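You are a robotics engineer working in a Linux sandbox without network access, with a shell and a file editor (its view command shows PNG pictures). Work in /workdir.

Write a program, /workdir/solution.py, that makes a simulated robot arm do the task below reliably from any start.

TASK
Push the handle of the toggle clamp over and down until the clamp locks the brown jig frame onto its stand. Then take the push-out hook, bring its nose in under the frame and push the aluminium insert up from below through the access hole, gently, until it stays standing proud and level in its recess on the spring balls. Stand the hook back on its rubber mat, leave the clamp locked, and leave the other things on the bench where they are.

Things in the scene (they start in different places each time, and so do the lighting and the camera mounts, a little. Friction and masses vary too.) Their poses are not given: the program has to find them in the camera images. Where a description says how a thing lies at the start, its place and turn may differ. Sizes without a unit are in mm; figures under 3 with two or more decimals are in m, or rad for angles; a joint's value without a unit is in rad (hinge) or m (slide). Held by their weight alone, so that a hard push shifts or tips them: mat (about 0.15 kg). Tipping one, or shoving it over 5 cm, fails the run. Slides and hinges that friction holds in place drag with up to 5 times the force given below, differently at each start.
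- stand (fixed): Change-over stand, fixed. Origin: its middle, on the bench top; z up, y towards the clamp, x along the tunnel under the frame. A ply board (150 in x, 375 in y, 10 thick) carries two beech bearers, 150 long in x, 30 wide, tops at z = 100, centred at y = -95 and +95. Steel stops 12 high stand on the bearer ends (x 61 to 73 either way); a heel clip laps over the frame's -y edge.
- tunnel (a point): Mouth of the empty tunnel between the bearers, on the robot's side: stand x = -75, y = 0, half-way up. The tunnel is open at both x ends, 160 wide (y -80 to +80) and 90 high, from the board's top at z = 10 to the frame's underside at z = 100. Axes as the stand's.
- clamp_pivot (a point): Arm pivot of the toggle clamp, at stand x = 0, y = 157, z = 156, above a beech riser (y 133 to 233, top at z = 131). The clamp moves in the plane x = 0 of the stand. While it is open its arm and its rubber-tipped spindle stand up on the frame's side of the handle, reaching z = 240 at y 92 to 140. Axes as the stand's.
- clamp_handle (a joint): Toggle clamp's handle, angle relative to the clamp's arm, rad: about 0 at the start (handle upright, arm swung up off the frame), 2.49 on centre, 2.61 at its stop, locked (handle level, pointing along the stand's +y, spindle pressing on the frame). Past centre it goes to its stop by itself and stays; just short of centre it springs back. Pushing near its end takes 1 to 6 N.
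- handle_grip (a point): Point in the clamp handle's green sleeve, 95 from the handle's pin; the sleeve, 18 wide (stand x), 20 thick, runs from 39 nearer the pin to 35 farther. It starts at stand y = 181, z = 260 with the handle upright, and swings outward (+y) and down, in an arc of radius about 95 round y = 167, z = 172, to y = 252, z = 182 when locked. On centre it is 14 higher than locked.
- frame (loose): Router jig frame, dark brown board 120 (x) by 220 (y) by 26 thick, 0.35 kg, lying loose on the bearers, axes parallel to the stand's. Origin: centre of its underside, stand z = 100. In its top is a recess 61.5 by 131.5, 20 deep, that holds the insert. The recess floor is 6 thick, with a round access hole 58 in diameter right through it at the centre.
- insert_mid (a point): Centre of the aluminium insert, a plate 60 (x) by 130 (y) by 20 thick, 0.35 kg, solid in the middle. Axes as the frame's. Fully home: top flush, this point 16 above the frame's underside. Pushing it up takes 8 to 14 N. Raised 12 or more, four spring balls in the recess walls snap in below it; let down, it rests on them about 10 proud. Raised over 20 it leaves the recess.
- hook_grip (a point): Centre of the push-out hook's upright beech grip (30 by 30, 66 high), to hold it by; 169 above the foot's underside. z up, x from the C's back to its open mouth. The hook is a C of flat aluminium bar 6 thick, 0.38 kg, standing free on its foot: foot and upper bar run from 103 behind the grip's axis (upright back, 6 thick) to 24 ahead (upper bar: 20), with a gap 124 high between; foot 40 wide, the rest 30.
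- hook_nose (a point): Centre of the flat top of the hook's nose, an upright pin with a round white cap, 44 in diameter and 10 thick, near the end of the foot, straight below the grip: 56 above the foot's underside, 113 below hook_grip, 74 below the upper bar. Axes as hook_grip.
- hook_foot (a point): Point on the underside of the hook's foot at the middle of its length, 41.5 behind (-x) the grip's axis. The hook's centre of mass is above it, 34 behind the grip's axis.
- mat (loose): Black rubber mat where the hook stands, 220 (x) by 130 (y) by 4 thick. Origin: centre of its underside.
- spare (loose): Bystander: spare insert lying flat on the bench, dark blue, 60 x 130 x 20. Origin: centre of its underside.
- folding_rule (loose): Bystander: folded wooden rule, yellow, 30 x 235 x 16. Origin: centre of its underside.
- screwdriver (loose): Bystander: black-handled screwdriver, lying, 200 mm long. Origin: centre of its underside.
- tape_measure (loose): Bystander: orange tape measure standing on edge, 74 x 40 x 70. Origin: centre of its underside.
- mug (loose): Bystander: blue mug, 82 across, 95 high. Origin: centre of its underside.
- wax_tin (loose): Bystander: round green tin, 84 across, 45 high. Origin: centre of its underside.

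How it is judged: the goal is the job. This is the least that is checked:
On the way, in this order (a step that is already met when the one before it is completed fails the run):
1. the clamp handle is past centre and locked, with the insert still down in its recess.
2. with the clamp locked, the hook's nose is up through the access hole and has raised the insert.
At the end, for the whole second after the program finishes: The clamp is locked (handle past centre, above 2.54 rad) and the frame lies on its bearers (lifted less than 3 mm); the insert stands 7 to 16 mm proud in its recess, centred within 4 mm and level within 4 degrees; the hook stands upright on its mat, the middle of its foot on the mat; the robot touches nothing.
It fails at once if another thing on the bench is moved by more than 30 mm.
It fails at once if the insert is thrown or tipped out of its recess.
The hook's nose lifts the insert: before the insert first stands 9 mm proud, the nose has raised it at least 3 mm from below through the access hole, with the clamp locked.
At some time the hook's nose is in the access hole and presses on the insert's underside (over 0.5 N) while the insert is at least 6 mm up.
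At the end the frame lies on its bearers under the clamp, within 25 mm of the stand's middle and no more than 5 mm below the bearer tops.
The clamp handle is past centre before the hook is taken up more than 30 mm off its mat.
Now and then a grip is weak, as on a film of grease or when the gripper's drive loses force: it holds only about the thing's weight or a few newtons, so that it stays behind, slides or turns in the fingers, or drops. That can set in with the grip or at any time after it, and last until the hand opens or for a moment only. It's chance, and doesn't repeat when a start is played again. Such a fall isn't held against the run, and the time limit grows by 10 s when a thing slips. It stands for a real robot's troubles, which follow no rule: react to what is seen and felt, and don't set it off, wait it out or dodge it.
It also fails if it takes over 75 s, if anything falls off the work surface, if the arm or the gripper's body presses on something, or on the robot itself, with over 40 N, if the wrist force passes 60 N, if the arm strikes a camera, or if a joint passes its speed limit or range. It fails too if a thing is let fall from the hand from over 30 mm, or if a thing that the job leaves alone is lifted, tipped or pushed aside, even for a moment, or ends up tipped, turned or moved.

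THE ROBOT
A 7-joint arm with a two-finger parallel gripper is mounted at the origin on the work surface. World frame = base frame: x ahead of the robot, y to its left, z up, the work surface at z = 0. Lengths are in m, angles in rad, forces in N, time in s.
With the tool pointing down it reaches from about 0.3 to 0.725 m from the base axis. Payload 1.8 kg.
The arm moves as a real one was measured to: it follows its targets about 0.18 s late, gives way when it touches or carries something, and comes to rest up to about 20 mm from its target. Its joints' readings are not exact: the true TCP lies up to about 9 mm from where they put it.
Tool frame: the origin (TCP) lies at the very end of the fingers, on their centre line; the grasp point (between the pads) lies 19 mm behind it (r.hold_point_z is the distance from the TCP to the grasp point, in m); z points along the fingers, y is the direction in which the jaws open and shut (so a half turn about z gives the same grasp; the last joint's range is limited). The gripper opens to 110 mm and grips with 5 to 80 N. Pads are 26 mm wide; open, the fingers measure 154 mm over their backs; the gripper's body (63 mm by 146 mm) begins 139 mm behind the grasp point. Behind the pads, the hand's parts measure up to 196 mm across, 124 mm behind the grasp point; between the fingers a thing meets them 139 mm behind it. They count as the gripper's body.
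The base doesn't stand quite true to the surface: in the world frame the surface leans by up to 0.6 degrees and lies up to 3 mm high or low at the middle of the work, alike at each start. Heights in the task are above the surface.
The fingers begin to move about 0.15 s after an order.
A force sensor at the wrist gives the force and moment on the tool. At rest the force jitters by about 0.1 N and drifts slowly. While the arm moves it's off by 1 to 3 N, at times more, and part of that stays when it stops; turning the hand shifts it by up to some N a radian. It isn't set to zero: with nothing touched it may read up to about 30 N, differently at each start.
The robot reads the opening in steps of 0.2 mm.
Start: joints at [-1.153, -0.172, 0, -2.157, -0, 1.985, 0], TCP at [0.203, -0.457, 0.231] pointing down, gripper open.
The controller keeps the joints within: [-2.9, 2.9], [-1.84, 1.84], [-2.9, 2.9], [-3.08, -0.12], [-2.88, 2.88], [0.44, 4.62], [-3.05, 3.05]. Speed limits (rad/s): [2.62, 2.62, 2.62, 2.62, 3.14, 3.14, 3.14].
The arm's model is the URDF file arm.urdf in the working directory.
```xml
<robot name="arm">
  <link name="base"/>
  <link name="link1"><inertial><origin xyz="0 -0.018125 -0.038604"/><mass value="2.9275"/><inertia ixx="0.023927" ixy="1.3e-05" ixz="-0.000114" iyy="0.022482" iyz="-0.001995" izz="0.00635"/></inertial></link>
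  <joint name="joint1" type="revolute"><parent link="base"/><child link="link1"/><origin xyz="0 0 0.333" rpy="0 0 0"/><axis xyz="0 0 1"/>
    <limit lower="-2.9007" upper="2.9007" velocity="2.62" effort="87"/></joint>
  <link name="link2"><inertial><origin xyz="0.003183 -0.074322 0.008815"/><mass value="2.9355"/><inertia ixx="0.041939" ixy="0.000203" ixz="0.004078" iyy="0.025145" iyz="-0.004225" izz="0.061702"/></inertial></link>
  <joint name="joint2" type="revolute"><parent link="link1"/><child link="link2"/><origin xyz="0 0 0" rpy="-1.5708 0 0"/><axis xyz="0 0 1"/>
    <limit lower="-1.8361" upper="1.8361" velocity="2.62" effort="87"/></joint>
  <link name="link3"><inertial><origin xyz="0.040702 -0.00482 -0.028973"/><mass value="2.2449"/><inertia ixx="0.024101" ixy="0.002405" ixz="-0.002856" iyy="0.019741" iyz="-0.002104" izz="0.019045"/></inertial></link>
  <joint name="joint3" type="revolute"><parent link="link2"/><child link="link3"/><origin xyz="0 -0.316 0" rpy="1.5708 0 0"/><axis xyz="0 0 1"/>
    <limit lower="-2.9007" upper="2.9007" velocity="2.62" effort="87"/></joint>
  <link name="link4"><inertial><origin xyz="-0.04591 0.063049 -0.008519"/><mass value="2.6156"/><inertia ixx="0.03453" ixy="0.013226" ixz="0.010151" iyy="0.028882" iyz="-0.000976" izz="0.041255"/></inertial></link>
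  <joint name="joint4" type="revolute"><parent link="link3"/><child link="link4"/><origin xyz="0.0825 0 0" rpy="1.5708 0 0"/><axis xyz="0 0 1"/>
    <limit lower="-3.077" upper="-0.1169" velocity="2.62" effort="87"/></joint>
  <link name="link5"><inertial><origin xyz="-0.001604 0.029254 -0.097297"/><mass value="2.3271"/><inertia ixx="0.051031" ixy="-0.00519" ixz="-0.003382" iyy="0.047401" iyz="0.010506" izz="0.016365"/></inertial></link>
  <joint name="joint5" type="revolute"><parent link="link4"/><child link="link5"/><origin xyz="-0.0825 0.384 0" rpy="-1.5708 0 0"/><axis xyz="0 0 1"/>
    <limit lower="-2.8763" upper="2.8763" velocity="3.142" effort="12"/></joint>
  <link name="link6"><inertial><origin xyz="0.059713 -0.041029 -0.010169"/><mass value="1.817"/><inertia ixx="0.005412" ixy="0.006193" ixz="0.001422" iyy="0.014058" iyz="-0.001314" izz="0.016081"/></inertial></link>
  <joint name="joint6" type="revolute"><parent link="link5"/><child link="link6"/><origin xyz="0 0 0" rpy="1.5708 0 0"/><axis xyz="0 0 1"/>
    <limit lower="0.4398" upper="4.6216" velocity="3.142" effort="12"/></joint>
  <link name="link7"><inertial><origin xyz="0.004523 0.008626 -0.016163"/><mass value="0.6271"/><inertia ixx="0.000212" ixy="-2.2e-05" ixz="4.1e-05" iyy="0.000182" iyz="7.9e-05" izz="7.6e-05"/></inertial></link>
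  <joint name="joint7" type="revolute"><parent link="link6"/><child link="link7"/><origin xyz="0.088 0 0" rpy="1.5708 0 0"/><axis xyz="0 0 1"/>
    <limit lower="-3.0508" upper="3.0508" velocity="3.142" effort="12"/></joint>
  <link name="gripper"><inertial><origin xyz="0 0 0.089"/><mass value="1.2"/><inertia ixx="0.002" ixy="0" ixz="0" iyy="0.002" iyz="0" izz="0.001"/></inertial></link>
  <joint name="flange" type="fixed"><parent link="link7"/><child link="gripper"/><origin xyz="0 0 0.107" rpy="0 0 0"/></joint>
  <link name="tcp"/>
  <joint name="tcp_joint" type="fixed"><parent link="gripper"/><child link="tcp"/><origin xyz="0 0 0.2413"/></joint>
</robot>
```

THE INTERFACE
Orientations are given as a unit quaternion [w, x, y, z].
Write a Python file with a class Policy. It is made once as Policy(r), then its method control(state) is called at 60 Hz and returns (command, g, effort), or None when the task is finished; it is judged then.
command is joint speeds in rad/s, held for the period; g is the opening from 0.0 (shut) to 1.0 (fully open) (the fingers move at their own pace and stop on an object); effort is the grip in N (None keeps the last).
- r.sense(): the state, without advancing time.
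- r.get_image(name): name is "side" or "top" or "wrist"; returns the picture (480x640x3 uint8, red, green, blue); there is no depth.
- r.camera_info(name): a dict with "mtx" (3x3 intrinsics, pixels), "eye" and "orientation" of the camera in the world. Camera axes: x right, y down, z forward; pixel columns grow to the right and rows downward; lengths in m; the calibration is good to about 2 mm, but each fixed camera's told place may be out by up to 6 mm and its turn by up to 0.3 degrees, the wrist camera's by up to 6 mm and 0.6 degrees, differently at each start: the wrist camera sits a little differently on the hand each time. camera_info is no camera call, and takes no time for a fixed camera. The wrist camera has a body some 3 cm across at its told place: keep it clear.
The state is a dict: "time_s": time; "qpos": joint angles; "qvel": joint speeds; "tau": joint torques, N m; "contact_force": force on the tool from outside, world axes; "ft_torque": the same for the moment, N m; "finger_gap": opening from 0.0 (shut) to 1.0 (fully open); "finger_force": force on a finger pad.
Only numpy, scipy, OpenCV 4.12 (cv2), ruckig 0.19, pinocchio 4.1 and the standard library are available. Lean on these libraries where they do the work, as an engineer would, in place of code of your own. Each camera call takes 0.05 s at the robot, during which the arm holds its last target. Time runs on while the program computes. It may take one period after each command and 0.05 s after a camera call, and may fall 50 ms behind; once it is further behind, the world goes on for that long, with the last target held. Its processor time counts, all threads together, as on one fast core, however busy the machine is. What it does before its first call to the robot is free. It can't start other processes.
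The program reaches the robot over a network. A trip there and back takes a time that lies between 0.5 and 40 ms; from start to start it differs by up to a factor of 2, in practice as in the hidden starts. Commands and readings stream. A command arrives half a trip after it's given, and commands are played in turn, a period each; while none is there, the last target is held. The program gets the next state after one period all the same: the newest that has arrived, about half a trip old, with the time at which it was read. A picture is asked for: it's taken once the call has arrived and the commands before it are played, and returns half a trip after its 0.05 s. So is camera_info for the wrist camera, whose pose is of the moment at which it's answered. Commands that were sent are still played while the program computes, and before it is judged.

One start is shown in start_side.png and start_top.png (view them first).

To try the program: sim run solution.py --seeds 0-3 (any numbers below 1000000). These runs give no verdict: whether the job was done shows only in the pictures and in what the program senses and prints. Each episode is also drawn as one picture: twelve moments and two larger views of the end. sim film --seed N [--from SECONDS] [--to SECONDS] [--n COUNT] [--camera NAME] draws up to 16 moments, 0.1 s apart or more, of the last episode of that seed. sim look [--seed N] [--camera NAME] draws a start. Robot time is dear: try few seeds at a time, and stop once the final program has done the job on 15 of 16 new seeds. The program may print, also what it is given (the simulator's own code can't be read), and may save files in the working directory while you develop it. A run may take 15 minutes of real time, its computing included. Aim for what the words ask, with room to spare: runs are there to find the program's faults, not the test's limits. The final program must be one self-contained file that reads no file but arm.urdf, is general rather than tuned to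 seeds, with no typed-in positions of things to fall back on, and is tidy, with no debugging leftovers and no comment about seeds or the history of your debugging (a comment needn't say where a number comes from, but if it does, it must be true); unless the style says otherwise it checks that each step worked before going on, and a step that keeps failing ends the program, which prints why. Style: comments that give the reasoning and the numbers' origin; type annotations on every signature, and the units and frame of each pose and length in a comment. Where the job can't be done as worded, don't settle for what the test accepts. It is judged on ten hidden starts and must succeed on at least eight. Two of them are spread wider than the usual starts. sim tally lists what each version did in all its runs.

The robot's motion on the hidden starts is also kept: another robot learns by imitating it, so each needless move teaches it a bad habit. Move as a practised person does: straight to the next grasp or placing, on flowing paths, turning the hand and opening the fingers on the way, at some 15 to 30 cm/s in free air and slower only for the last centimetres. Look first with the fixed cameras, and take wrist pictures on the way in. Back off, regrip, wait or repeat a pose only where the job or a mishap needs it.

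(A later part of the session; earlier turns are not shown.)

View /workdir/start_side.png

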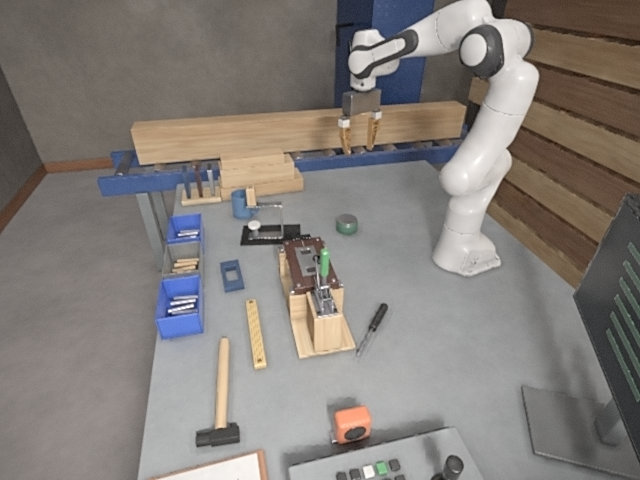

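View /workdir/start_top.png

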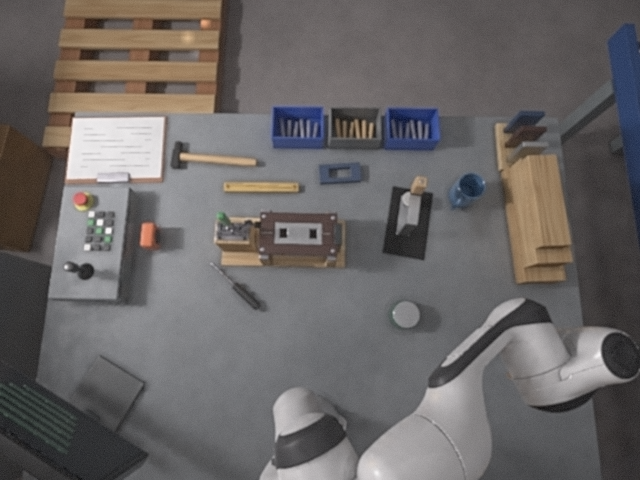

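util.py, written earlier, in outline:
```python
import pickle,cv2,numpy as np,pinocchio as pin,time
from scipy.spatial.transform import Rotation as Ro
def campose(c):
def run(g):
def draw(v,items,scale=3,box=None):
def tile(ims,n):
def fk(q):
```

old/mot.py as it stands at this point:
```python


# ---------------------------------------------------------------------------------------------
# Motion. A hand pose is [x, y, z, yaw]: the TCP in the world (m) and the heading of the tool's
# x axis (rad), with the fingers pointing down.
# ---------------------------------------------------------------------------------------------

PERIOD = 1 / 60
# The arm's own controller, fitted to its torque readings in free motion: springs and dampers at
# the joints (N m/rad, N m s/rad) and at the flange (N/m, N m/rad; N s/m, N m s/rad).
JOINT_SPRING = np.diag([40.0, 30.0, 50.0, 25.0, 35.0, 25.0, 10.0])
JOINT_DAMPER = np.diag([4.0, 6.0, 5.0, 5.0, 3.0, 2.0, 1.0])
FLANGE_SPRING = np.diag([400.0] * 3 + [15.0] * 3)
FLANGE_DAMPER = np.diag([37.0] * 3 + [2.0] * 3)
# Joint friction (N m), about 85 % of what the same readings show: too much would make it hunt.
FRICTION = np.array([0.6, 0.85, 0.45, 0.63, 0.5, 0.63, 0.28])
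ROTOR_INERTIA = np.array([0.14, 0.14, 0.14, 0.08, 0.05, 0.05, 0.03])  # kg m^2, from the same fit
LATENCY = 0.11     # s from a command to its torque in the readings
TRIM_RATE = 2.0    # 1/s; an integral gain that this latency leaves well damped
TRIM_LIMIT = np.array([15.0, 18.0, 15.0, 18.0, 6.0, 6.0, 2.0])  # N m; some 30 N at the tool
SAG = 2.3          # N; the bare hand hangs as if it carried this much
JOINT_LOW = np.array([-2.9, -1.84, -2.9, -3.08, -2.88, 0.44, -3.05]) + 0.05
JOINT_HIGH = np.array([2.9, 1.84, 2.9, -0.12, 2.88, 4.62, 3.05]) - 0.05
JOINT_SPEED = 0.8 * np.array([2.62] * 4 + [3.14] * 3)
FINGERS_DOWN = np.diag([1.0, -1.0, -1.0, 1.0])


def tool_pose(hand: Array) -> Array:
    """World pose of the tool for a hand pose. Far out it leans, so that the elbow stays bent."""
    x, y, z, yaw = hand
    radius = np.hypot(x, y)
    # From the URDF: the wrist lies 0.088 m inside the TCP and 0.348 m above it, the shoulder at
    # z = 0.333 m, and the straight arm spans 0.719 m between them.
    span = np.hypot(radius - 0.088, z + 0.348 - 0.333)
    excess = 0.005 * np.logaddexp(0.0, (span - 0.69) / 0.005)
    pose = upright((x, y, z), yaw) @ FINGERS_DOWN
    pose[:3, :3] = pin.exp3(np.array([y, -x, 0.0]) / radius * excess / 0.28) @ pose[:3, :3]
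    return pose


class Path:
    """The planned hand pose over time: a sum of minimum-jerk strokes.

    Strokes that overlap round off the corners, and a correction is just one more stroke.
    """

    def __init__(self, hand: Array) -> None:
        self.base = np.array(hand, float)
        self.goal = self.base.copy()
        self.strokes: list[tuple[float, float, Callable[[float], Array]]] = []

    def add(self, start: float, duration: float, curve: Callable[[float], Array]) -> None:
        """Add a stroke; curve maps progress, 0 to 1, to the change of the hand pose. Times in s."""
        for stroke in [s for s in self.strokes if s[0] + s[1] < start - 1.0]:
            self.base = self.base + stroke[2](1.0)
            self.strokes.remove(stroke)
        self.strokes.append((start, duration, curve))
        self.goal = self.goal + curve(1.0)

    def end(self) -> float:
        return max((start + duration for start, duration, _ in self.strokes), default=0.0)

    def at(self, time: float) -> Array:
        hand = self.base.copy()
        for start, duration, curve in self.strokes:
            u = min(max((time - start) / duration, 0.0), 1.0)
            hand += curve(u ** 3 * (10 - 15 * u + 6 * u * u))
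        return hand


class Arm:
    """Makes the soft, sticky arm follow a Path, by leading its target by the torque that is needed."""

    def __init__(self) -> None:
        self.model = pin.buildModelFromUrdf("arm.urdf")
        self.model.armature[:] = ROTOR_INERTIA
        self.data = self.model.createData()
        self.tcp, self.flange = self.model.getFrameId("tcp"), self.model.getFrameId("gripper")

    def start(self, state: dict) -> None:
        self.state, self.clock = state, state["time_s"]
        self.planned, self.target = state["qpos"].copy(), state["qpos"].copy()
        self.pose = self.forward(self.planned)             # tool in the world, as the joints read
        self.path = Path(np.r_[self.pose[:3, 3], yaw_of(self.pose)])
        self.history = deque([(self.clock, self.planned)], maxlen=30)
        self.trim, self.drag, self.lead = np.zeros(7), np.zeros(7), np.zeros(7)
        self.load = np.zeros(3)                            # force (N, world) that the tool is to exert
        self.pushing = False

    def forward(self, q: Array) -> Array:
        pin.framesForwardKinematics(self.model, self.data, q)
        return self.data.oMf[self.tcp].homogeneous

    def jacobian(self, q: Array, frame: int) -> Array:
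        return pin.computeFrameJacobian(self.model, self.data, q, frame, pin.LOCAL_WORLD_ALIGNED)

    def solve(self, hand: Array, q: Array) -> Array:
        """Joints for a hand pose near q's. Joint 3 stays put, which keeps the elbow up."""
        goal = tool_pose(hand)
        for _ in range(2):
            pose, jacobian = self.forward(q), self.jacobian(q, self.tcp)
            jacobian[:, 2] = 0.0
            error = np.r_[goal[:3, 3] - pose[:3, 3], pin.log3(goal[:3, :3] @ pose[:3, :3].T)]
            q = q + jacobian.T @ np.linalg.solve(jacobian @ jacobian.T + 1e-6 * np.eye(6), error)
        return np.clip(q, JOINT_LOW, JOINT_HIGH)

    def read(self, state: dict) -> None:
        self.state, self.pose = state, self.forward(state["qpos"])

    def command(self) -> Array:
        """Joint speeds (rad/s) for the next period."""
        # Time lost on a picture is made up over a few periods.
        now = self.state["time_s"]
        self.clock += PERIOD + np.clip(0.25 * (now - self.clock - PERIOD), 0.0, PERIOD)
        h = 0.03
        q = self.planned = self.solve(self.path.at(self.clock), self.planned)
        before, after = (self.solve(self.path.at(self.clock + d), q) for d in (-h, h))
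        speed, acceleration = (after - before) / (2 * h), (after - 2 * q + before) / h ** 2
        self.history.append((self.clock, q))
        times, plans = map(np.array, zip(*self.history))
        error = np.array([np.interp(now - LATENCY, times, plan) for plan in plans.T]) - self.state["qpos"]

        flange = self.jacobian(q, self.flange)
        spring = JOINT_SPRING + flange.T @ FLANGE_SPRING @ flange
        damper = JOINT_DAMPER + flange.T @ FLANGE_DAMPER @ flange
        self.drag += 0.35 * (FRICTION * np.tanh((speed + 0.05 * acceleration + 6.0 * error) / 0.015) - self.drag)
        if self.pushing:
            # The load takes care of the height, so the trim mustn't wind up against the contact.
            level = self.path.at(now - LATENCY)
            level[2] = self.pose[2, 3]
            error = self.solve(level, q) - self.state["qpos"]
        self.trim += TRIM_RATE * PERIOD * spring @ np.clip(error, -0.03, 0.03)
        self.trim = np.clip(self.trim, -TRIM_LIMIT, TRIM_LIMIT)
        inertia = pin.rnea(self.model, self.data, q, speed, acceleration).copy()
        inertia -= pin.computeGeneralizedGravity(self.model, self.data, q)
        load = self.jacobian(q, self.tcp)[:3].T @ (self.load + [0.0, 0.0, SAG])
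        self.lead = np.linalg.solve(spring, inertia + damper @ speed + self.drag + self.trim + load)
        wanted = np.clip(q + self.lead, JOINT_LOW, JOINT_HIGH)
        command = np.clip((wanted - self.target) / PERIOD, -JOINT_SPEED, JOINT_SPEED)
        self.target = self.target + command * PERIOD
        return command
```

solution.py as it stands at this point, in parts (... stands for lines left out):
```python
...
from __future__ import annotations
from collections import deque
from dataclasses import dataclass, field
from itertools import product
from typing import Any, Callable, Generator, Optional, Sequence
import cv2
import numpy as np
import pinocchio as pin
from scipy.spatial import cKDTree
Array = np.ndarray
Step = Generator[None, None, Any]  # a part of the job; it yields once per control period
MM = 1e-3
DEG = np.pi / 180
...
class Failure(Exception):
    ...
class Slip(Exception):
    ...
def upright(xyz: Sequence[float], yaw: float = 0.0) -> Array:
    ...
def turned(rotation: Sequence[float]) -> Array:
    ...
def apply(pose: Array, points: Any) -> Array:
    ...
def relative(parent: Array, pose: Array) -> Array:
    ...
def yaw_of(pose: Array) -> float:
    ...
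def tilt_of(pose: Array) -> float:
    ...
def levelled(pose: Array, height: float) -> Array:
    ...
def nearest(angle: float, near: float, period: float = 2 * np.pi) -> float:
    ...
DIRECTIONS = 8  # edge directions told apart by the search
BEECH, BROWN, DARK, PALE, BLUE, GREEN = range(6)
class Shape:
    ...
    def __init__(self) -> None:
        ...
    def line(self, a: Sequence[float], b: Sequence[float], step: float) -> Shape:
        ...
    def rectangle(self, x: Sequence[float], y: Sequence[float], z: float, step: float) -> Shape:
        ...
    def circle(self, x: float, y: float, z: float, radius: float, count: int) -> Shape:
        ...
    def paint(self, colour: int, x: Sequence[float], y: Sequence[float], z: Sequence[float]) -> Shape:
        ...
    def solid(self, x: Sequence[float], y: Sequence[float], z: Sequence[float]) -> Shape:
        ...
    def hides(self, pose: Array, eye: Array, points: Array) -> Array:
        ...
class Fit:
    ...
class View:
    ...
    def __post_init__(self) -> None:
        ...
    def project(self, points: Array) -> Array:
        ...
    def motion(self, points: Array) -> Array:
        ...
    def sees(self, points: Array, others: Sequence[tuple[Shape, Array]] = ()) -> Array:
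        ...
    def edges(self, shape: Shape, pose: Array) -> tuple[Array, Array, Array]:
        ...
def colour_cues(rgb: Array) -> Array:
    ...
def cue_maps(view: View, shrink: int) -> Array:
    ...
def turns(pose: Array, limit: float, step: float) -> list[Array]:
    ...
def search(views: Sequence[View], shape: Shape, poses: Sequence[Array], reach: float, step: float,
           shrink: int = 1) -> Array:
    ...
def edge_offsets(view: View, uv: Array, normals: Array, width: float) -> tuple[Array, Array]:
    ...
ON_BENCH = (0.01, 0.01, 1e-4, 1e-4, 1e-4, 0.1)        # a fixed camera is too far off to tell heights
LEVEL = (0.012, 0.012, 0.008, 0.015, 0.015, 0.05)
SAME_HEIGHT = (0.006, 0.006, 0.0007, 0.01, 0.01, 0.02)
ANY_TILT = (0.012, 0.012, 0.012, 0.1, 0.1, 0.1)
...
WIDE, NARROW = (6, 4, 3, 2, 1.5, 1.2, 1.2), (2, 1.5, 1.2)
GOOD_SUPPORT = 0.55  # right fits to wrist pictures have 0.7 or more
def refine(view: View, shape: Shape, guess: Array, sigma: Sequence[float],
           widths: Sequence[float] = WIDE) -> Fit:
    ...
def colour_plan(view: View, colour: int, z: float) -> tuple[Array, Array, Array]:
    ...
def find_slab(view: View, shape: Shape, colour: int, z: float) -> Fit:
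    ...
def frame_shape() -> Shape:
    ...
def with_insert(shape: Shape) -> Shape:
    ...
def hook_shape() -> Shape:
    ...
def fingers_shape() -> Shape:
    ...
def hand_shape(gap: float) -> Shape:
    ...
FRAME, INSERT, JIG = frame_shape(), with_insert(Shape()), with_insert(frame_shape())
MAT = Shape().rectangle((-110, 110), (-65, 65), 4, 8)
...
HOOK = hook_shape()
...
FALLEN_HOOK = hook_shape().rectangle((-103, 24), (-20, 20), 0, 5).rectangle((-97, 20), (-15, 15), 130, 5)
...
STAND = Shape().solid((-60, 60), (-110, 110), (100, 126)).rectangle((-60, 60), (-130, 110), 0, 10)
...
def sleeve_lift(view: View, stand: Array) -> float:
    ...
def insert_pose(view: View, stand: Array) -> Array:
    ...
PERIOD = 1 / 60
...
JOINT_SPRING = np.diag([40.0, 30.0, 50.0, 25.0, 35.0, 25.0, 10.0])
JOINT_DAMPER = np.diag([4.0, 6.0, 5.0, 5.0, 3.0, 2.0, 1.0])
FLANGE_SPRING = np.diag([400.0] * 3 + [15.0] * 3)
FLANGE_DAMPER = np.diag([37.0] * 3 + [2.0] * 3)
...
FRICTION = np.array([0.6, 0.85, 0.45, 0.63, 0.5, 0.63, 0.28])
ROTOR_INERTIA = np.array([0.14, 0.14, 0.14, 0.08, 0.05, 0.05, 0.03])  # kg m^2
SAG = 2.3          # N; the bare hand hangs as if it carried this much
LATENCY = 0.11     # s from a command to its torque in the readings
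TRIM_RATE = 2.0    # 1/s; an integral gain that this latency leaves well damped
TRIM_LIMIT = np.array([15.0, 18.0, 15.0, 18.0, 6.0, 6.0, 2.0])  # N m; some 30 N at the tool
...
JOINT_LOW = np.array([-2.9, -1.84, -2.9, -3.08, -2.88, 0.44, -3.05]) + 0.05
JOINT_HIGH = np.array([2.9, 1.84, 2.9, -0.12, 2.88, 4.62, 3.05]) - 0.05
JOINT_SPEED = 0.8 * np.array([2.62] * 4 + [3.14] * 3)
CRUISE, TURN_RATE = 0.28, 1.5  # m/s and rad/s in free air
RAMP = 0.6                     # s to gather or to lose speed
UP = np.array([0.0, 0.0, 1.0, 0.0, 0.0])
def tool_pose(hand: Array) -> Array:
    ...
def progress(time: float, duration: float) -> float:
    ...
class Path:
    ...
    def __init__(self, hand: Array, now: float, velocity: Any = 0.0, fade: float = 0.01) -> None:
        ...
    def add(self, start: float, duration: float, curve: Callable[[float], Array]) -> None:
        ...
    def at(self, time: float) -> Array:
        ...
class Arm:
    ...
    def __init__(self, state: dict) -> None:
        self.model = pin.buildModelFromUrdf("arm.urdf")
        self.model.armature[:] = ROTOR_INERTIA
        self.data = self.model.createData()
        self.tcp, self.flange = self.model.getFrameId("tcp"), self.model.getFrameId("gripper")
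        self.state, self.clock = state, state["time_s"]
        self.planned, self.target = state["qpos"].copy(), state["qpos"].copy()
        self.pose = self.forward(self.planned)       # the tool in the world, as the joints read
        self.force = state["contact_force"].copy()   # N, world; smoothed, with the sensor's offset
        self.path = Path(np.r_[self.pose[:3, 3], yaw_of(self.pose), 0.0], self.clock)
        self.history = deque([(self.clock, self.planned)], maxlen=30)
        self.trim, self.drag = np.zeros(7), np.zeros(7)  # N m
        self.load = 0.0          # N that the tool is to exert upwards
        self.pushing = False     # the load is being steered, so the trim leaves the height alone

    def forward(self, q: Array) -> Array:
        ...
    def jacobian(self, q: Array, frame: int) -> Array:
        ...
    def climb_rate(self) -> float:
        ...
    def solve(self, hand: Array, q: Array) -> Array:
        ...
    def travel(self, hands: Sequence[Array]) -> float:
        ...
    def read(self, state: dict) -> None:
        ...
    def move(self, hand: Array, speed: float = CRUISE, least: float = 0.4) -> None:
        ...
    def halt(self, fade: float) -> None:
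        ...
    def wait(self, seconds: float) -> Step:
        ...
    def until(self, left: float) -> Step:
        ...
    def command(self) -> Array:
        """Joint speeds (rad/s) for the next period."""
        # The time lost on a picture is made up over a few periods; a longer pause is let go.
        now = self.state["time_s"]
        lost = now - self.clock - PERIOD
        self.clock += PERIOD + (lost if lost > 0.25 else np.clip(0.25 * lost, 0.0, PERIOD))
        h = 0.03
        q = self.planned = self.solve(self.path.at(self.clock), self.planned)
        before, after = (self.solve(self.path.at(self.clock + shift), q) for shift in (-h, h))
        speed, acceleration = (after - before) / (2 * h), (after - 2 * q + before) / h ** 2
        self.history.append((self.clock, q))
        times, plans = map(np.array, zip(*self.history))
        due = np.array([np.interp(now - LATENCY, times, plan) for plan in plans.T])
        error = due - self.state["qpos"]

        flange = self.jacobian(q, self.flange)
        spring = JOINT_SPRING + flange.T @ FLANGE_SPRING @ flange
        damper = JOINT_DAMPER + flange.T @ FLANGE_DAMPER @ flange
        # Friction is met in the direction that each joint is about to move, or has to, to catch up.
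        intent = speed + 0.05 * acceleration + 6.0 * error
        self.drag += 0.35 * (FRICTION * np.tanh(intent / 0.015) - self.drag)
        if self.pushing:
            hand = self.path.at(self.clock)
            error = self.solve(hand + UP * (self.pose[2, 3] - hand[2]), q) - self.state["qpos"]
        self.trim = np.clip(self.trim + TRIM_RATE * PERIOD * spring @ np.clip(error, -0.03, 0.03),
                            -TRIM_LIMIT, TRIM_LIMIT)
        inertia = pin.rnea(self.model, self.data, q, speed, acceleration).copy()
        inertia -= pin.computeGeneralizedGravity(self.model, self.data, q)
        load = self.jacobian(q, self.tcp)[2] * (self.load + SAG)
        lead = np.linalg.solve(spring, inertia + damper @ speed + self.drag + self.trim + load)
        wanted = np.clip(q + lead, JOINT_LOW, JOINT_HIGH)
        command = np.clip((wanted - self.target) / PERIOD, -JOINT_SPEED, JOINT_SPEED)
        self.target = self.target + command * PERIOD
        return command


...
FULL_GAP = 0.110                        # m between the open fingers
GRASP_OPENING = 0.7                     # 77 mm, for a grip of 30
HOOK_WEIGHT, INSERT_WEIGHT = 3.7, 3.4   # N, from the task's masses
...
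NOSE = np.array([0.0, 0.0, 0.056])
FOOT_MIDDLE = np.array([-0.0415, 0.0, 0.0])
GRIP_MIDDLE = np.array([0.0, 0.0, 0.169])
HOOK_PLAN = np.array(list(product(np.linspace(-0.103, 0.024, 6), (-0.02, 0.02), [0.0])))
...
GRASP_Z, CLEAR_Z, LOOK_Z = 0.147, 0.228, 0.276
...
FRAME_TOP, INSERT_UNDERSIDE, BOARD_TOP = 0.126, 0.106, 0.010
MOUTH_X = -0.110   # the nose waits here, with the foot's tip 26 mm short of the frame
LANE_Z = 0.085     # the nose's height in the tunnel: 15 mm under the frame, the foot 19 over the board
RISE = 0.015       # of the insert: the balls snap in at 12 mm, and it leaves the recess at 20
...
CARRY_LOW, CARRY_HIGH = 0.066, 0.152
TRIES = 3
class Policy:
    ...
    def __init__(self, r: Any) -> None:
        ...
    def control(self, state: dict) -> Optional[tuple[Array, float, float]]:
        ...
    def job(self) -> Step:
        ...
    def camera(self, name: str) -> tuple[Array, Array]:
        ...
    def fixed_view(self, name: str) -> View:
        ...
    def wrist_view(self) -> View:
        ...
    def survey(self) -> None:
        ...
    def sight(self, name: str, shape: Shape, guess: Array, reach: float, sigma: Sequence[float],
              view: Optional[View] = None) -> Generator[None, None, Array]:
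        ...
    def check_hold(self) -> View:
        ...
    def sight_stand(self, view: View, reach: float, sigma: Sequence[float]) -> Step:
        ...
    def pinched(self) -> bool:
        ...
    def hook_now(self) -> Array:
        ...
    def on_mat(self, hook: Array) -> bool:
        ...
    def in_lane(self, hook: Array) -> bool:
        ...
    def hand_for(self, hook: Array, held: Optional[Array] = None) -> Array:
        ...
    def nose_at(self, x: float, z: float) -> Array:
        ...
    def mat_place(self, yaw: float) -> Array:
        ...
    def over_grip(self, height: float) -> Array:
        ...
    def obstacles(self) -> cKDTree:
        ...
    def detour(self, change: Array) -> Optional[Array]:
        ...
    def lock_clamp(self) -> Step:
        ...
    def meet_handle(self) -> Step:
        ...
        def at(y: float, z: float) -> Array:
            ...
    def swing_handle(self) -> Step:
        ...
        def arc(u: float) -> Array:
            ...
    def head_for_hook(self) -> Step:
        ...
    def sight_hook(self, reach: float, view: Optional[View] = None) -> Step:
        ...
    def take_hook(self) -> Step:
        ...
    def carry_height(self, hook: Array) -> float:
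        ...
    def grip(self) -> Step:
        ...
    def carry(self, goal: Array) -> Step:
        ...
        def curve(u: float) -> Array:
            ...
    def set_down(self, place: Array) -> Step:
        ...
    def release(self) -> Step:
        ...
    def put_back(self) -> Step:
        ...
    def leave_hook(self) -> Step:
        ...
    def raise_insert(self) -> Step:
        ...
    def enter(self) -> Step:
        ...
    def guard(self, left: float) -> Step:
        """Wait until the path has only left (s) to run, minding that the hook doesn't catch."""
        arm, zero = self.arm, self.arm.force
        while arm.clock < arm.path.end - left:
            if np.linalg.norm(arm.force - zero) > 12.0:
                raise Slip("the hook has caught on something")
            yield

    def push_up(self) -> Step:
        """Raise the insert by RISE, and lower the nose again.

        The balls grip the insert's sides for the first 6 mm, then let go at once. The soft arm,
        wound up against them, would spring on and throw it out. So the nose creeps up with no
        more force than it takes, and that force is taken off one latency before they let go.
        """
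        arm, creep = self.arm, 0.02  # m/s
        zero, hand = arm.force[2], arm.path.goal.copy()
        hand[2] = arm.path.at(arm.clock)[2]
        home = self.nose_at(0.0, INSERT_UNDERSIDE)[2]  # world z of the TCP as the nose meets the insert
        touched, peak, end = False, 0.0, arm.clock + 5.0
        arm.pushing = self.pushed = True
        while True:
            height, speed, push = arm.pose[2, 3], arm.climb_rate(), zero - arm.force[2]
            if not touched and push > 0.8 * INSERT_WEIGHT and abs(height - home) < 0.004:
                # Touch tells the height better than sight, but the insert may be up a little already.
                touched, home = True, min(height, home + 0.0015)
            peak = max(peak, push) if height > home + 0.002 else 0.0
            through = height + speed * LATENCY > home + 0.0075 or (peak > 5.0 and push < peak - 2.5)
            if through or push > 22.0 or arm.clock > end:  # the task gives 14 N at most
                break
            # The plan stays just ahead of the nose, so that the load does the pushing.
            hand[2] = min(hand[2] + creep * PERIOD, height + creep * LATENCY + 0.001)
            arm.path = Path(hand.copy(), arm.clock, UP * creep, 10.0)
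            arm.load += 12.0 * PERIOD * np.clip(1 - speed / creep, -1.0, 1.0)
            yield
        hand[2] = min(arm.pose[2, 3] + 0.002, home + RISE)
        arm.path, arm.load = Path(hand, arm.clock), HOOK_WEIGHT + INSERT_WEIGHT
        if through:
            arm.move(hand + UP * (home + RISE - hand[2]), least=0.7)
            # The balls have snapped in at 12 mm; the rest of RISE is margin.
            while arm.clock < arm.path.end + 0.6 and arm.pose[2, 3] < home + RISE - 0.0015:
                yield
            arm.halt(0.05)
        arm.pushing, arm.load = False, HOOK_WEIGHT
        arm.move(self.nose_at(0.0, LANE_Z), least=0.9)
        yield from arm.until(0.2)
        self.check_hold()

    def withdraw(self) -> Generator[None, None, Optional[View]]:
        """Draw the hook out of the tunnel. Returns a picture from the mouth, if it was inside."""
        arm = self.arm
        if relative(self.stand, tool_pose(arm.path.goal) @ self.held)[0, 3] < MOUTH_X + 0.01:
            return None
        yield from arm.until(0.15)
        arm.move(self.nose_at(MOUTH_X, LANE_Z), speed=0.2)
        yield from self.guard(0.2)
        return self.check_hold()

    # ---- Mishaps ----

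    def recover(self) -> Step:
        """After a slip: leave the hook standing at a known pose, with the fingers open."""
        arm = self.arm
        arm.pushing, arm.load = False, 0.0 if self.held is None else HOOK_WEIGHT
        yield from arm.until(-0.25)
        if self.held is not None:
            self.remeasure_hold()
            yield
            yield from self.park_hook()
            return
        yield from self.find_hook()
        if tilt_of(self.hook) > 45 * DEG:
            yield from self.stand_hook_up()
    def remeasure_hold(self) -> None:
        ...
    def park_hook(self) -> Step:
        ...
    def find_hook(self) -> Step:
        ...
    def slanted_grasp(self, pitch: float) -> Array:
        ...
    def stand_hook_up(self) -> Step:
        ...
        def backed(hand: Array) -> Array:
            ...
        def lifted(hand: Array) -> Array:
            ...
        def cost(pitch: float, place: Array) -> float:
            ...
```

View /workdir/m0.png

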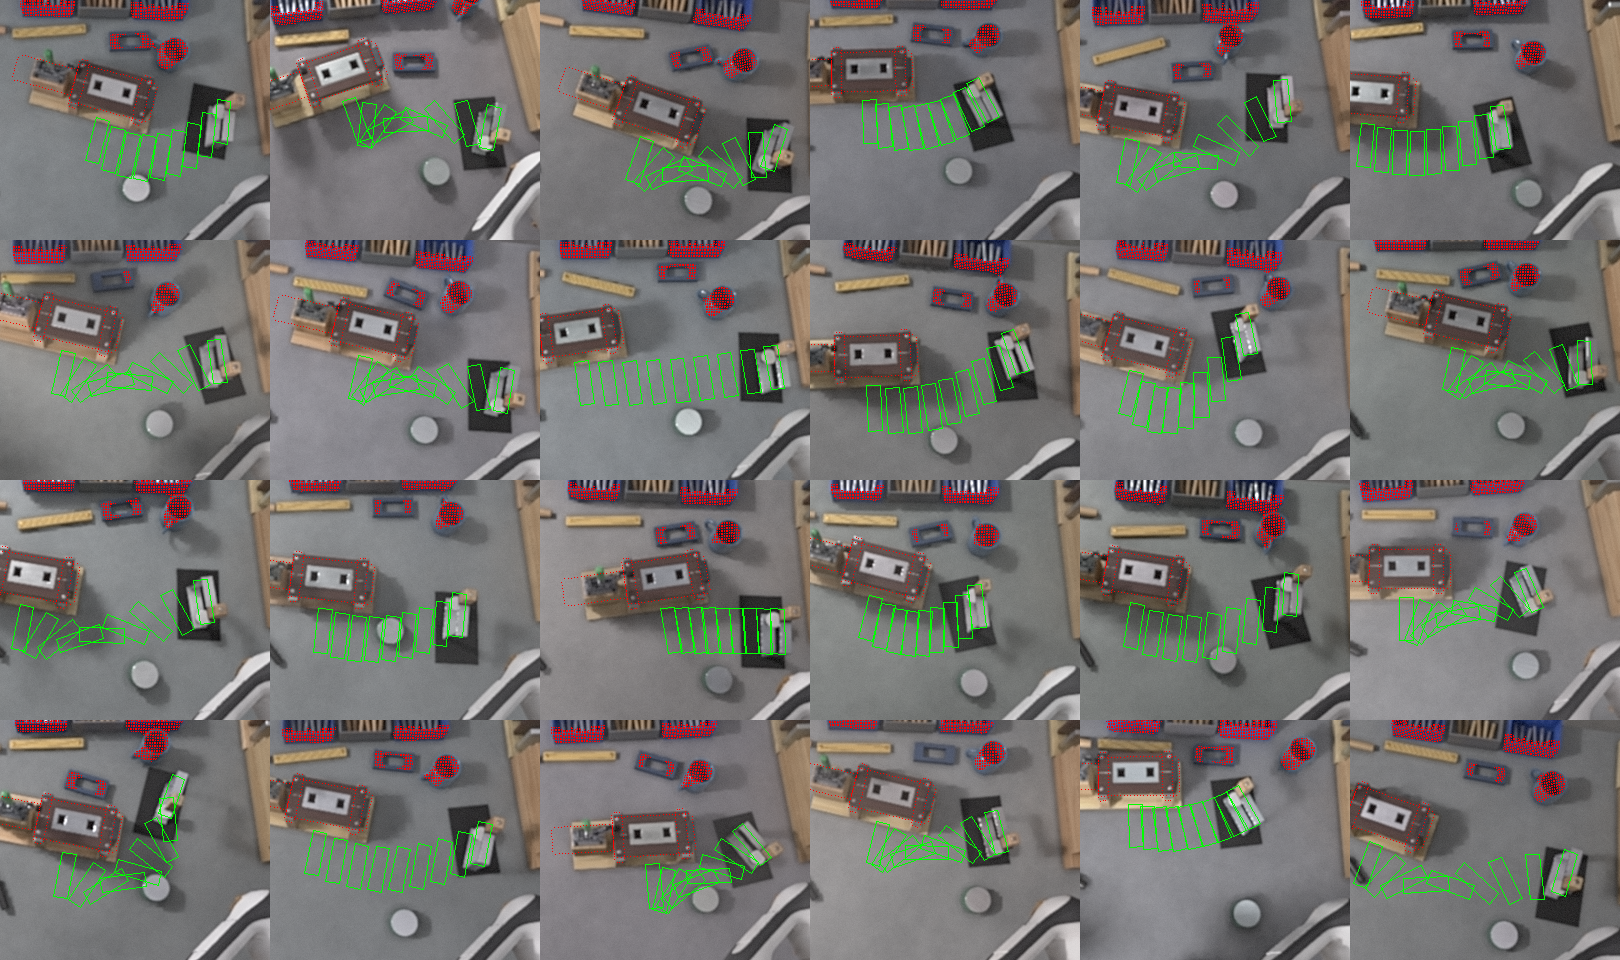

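```bash
cd /workdir; cat > offpush.py <<'E'
from util import *; import solution as S; from solution import *
import sys
def sim(F=10,edge=.006,r=.55,dl=11,fs=1,zerr=0,seed=0,show=False,bias=0):
    rng=np.random.default_rng(seed)
    class R:
        def sense(s): return dict(time_s=0.,qpos=q.copy(),qvel=np.zeros(7),contact_force=np.zeros(3),finger_gap=.25,finger_force=70)
    q=np.array([0,.3,0,-2,0,2.3,1.5]);p=Policy(R());a=p.arm;m=a.model;d=m.createData()
    p.stand=upright((r,0,0));p.held=relative(tool_pose(np.r_[0,0,.147,-np.pi/2,0]+[.5,0,0,0,0]),upright((.5,0,0)));h=p.nose_at(0,.085)
    for _ in range(20): q=a.solve(h,q)
    p.arm=a=Arm(R().sense());a.load=3.7;p.check_hold=lambda:None
    def job():
        yield from a.wait(.6);a.move(p.nose_at(0,.093),least=.5);yield from a.until(.2);yield from p.push_up()
    p.steps=job();fr=fs*np.array([.7,1,.55,.74,.7,.75,.33]);v=np.zeros(7);tg=q.copy();Q=deque([q.copy()]*(dl*4));lam=np.zeros(7);t=0;zi=0;f=0;log=[];dt=1/480;n=0
    while t<9:
        n+=.3*(rng.normal()*.9-n)
        o=p.control(dict(time_s=t,qpos=q.copy(),qvel=v+rng.normal(size=7)*.002,contact_force=np.array([0,0,-f+n+bias*(t>1.2)]),finger_gap=.25,finger_force=70))
        if o is None:break
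        for k in range(8):
          tg=tg+o[0]*dt;Q.append(tg);u=Q.popleft()
          if k%4==0:
            J=pin.computeFrameJacobian(m,d,q,a.flange,pin.LOCAL_WORLD_ALIGNED);K=JOINT_SPRING+J.T@FLANGE_SPRING@J;Dm=JOINT_DAMPER+J.T@FLANGE_DAMPER@J;Mm=pin.crba(m,d,q)+.38*np.outer(J[2],J[2]);A=np.linalg.inv(Mm+Dm*dt)*dt
          N=apply(fk(q)@p.held,NOSE);z=N[2]-.106-zerr
          res=np.interp(zi,[0,edge-.0005,edge+.001,.010,.0105],[F,F,.5,.5,3.4])
          f=max(0,2e4*(z-zi)+(100*(J[2]@v) if z>zi else 0))
          if f>res: zi=max(zi,z-res/2e4);f=res
          vf=v+A@(K@(u-q)-Dm@v-J[2]*(6+f))+A@lam
          for it in range(3):
            for j in range(7):
                w=min(max(lam[j]-vf[j]/A[j,j],-fr[j]),fr[j]);vf+=A[:,j]*(w-lam[j]);lam[j]=w
          v=vf;q=q+v*dt
        t+=1/60;log.append((t,z*1e3,f,a.load,(N[0]-r)*1e3,(J[2]@v)*1e3))
    L=np.array(log)
    if show: plot(L[:,0],[('z',L[:,1]),('f,load',L[:,2:4]),('x',L[:,4]),('v',L[:,5])],'m0.png')
    return '%.1f(%.1fs,x%.1f)'%(zi*1e3,t,np.abs(L[:,4]).max())
if __name__=='__main__':
  for F in(5,7,10,14,18):
    print(F,[sim(F,e,r,dl,fs,ze,i,bias=b) for i,(e,r,dl,fs,ze,b) in enumerate([(.006,.55,11,1,0,0),(.005,.65,13,.85,-.002,1),(.007,.5,10,1.15,.002,-1),(.008,.65,13,1,0,0),(.006,.6,12,.9,.003,0),(.006,.6,12,1,-.003,1)])])
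  sim(14,show=True)
E
python3 offpush.py
```

View /workdir/m0.png

```text
5 ['14.3(3.7s,x4.2)', '13.6(3.3s,x4.4)', '12.9(3.9s,x3.9)', '14.2(3.8s,x3.5)', '12.7(3.8s,x4.0)', '14.8(3.6s,x3.9)']
7 ['14.2(3.9s,x5.4)', '15.2(3.4s,x5.9)', '14.5(3.9s,x3.7)', '14.8(3.9s,x3.1)', '11.9(3.8s,x4.6)', '14.8(3.8s,x5.1)']
10 ['14.5(3.8s,x7.3)', '17.6(3.6s,x8.0)', '6.3(5.0s,x4.0)', '7.7(4.9s,x5.7)', '12.4(4.1s,x5.3)', '14.3(3.6s,x6.6)']
14 ['14.3(4.1s,x8.4)', '22.4(3.9s,x11.0)', '6.3(5.3s,x3.7)', '6.9(5.2s,x4.8)', '5.4(5.3s,x3.8)', '17.0(3.9s,x8.5)']
18 ['18.3(4.4s,x11.2)', '26.8(4.2s,x13.8)', '6.0(5.6s,x3.2)', '7.4(5.6s,x3.8)', '5.4(5.7s,x3.4)', '19.1(4.3s,x10.2)']
```

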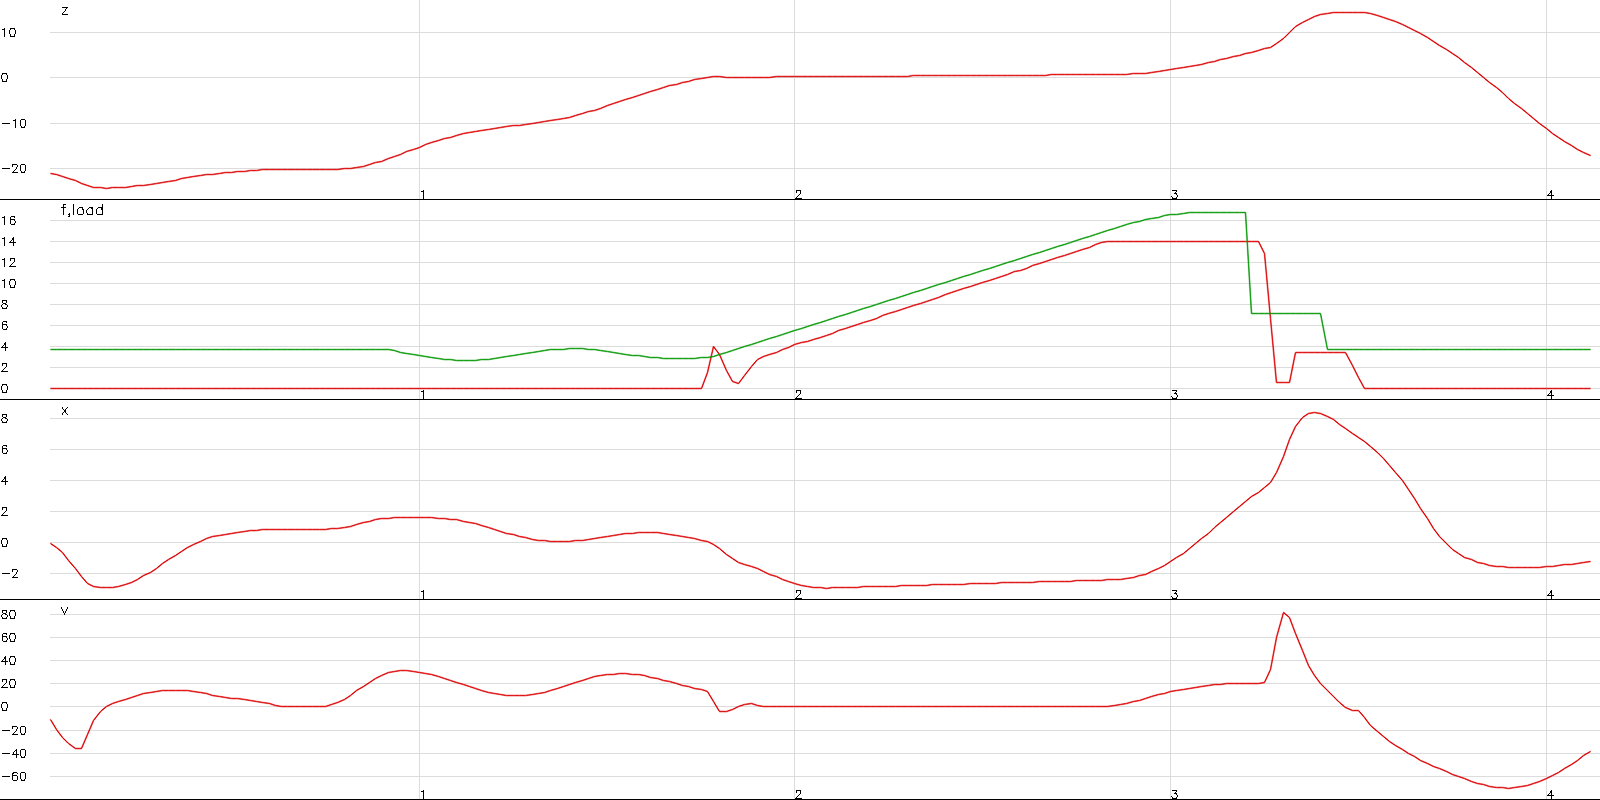

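```bash
cd /workdir; python3 - <<'E'
s=open('solution.py').read()
a=s.index("    def push_up(self)");b=s.index("    def withdraw(self)")
s=s[:a]+'''    def push_up(self) -> Step:
        """Raise the insert by RISE, and lower the nose again.

        The balls grip the insert's sides for the first 6 mm, then let go at once. The soft arm,
        wound up against them, would spring on and throw it out. So the nose creeps up with no
        more force than it takes, and that force is taken off one latency before they let go.
        """
        arm, zero = self.arm, self.arm.force[2]
        home = self.nose_at(0.0, INSERT_UNDERSIDE)[2]  # world z of the TCP as the nose meets the insert
        arm.pushing, end = True, arm.clock + 7.0
        hand = arm.path.goal.copy()
        hand[2] = arm.path.at(arm.clock)[2]
        while zero - arm.force[2] < 0.8 * INSERT_WEIGHT or arm.pose[2, 3] < home - 0.004:
            if arm.pose[2, 3] > home + 0.004 or arm.clock > end or zero - arm.force[2] > 10.0:
                break
            self.creep(hand)
            yield
        else:
            # Touch tells the height better than sight, unless an earlier push has left the insert up.
            home = min(arm.pose[2, 3], home + 0.001) if self.pushed else arm.pose[2, 3]
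        self.pushed, push = True, zero - arm.force[2]
        # The task gives 14 N at most. Far more means that the nose is under the hole's rim.
        while arm.pose[2, 3] < home + 0.009 and push < 20.0 and arm.clock < end:
            release, peak = max(home + 0.007, arm.pose[2, 3] + 0.002), 0.0
            while (arm.pose[2, 3] + arm.climb_rate() * LATENCY < release and peak - 2.5 < push < 20.0
                   and arm.clock < end):
                peak = max(peak, push) if arm.pose[2, 3] > home + 0.002 else 0.0
                self.creep(hand)
                yield
                push = zero - arm.force[2]
            hand[2] = arm.pose[2, 3] + 0.002
            arm.path, cut = Path(hand.copy(), arm.clock), arm.clock
            if hand[2] > home + 0.003:
                arm.move(hand + UP * (home + RISE - hand[2]), least=0.7)
            while arm.clock < cut + 0.35:
                # Whatever they let go of before the cut takes effect is paid back by as long a pull.
                surplus = peak - zero + arm.state["contact_force"][2] if arm.clock < cut + LATENCY else 0.0
                arm.load = HOOK_WEIGHT + INSERT_WEIGHT - max(surplus - 2.0, 0.0)
                yield
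            hand[2] = arm.path.at(arm.clock)[2]
        # The weight alone is easy to carry the rest of the way.
        while push < 20.0 and arm.pose[2, 3] < home + RISE - 0.001 and arm.clock < end:
            arm.load += 6.0 * PERIOD * (arm.clock > arm.path.end)
            yield
            push = zero - arm.force[2]
        arm.halt(0.05)
        arm.pushing, arm.load = False, HOOK_WEIGHT
        arm.move(self.nose_at(0.0, LANE_Z), least=0.9)
        yield from arm.until(0.2)
        self.check_hold()

    def creep(self, hand: Array) -> None:
        """One period of rising at 2 cm/s, whatever force that takes; advances the hand pose in place."""
        arm, speed = self.arm, 0.02
        # The plan stays just ahead of the nose, so that the load does the pushing.
        hand[2] = min(hand[2] + speed * PERIOD, arm.pose[2, 3] + speed * LATENCY + 0.001)
        arm.path = Path(hand.copy(), arm.clock, UP * speed, 10.0)
        arm.load += 12.0 * PERIOD * np.clip(1 - arm.climb_rate() / speed, -1.0, 1.0)

'''+s[b:]
a=s.index("        if self.pushing:\n");b=s.index("        inertia = pin.rnea")
s=s[:a]+'''        if not self.pushing:
            self.trim = np.clip(self.trim + TRIM_RATE * PERIOD * spring @ np.clip(error, -0.03, 0.03),
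                                -TRIM_LIMIT, TRIM_LIMIT)
'''+s[b:]
s=s.replace("so the trim leaves the height alone","so the trim mustn't wind up")
open('solution.py','w').write(s)
E
python3 offpush.py
```

View /workdir/m0.png

```text
5 ['14.6(3.8s,x3.5)', '14.8(3.7s,x3.3)', '14.3(3.9s,x4.5)', '14.5(3.8s,x3.1)', '14.7(3.9s,x3.2)', '14.9(3.7s,x3.4)']
7 ['14.3(4.0s,x3.6)', '14.8(3.6s,x3.6)', '14.5(3.9s,x4.4)', '14.1(3.9s,x3.1)', '14.6(4.1s,x3.2)', '14.9(3.9s,x3.8)']
10 ['14.4(4.2s,x3.9)', '15.8(3.9s,x4.5)', '14.8(4.5s,x4.4)', '17.5(5.2s,x4.3)', '14.7(4.4s,x3.3)', '14.9(4.1s,x3.8)']
14 ['14.5(4.6s,x3.9)', '17.9(4.2s,x5.9)', '16.1(5.7s,x5.6)', '18.4(5.9s,x5.2)', '14.4(4.5s,x4.3)', '15.1(4.2s,x4.9)']
18 ['14.6(4.7s,x4.7)', '21.3(4.6s,x7.6)', '20.2(6.7s,x8.5)', '24.5(6.6s,x8.1)', '14.7(5.0s,x4.0)', '15.9(4.6s,x5.2)']
```

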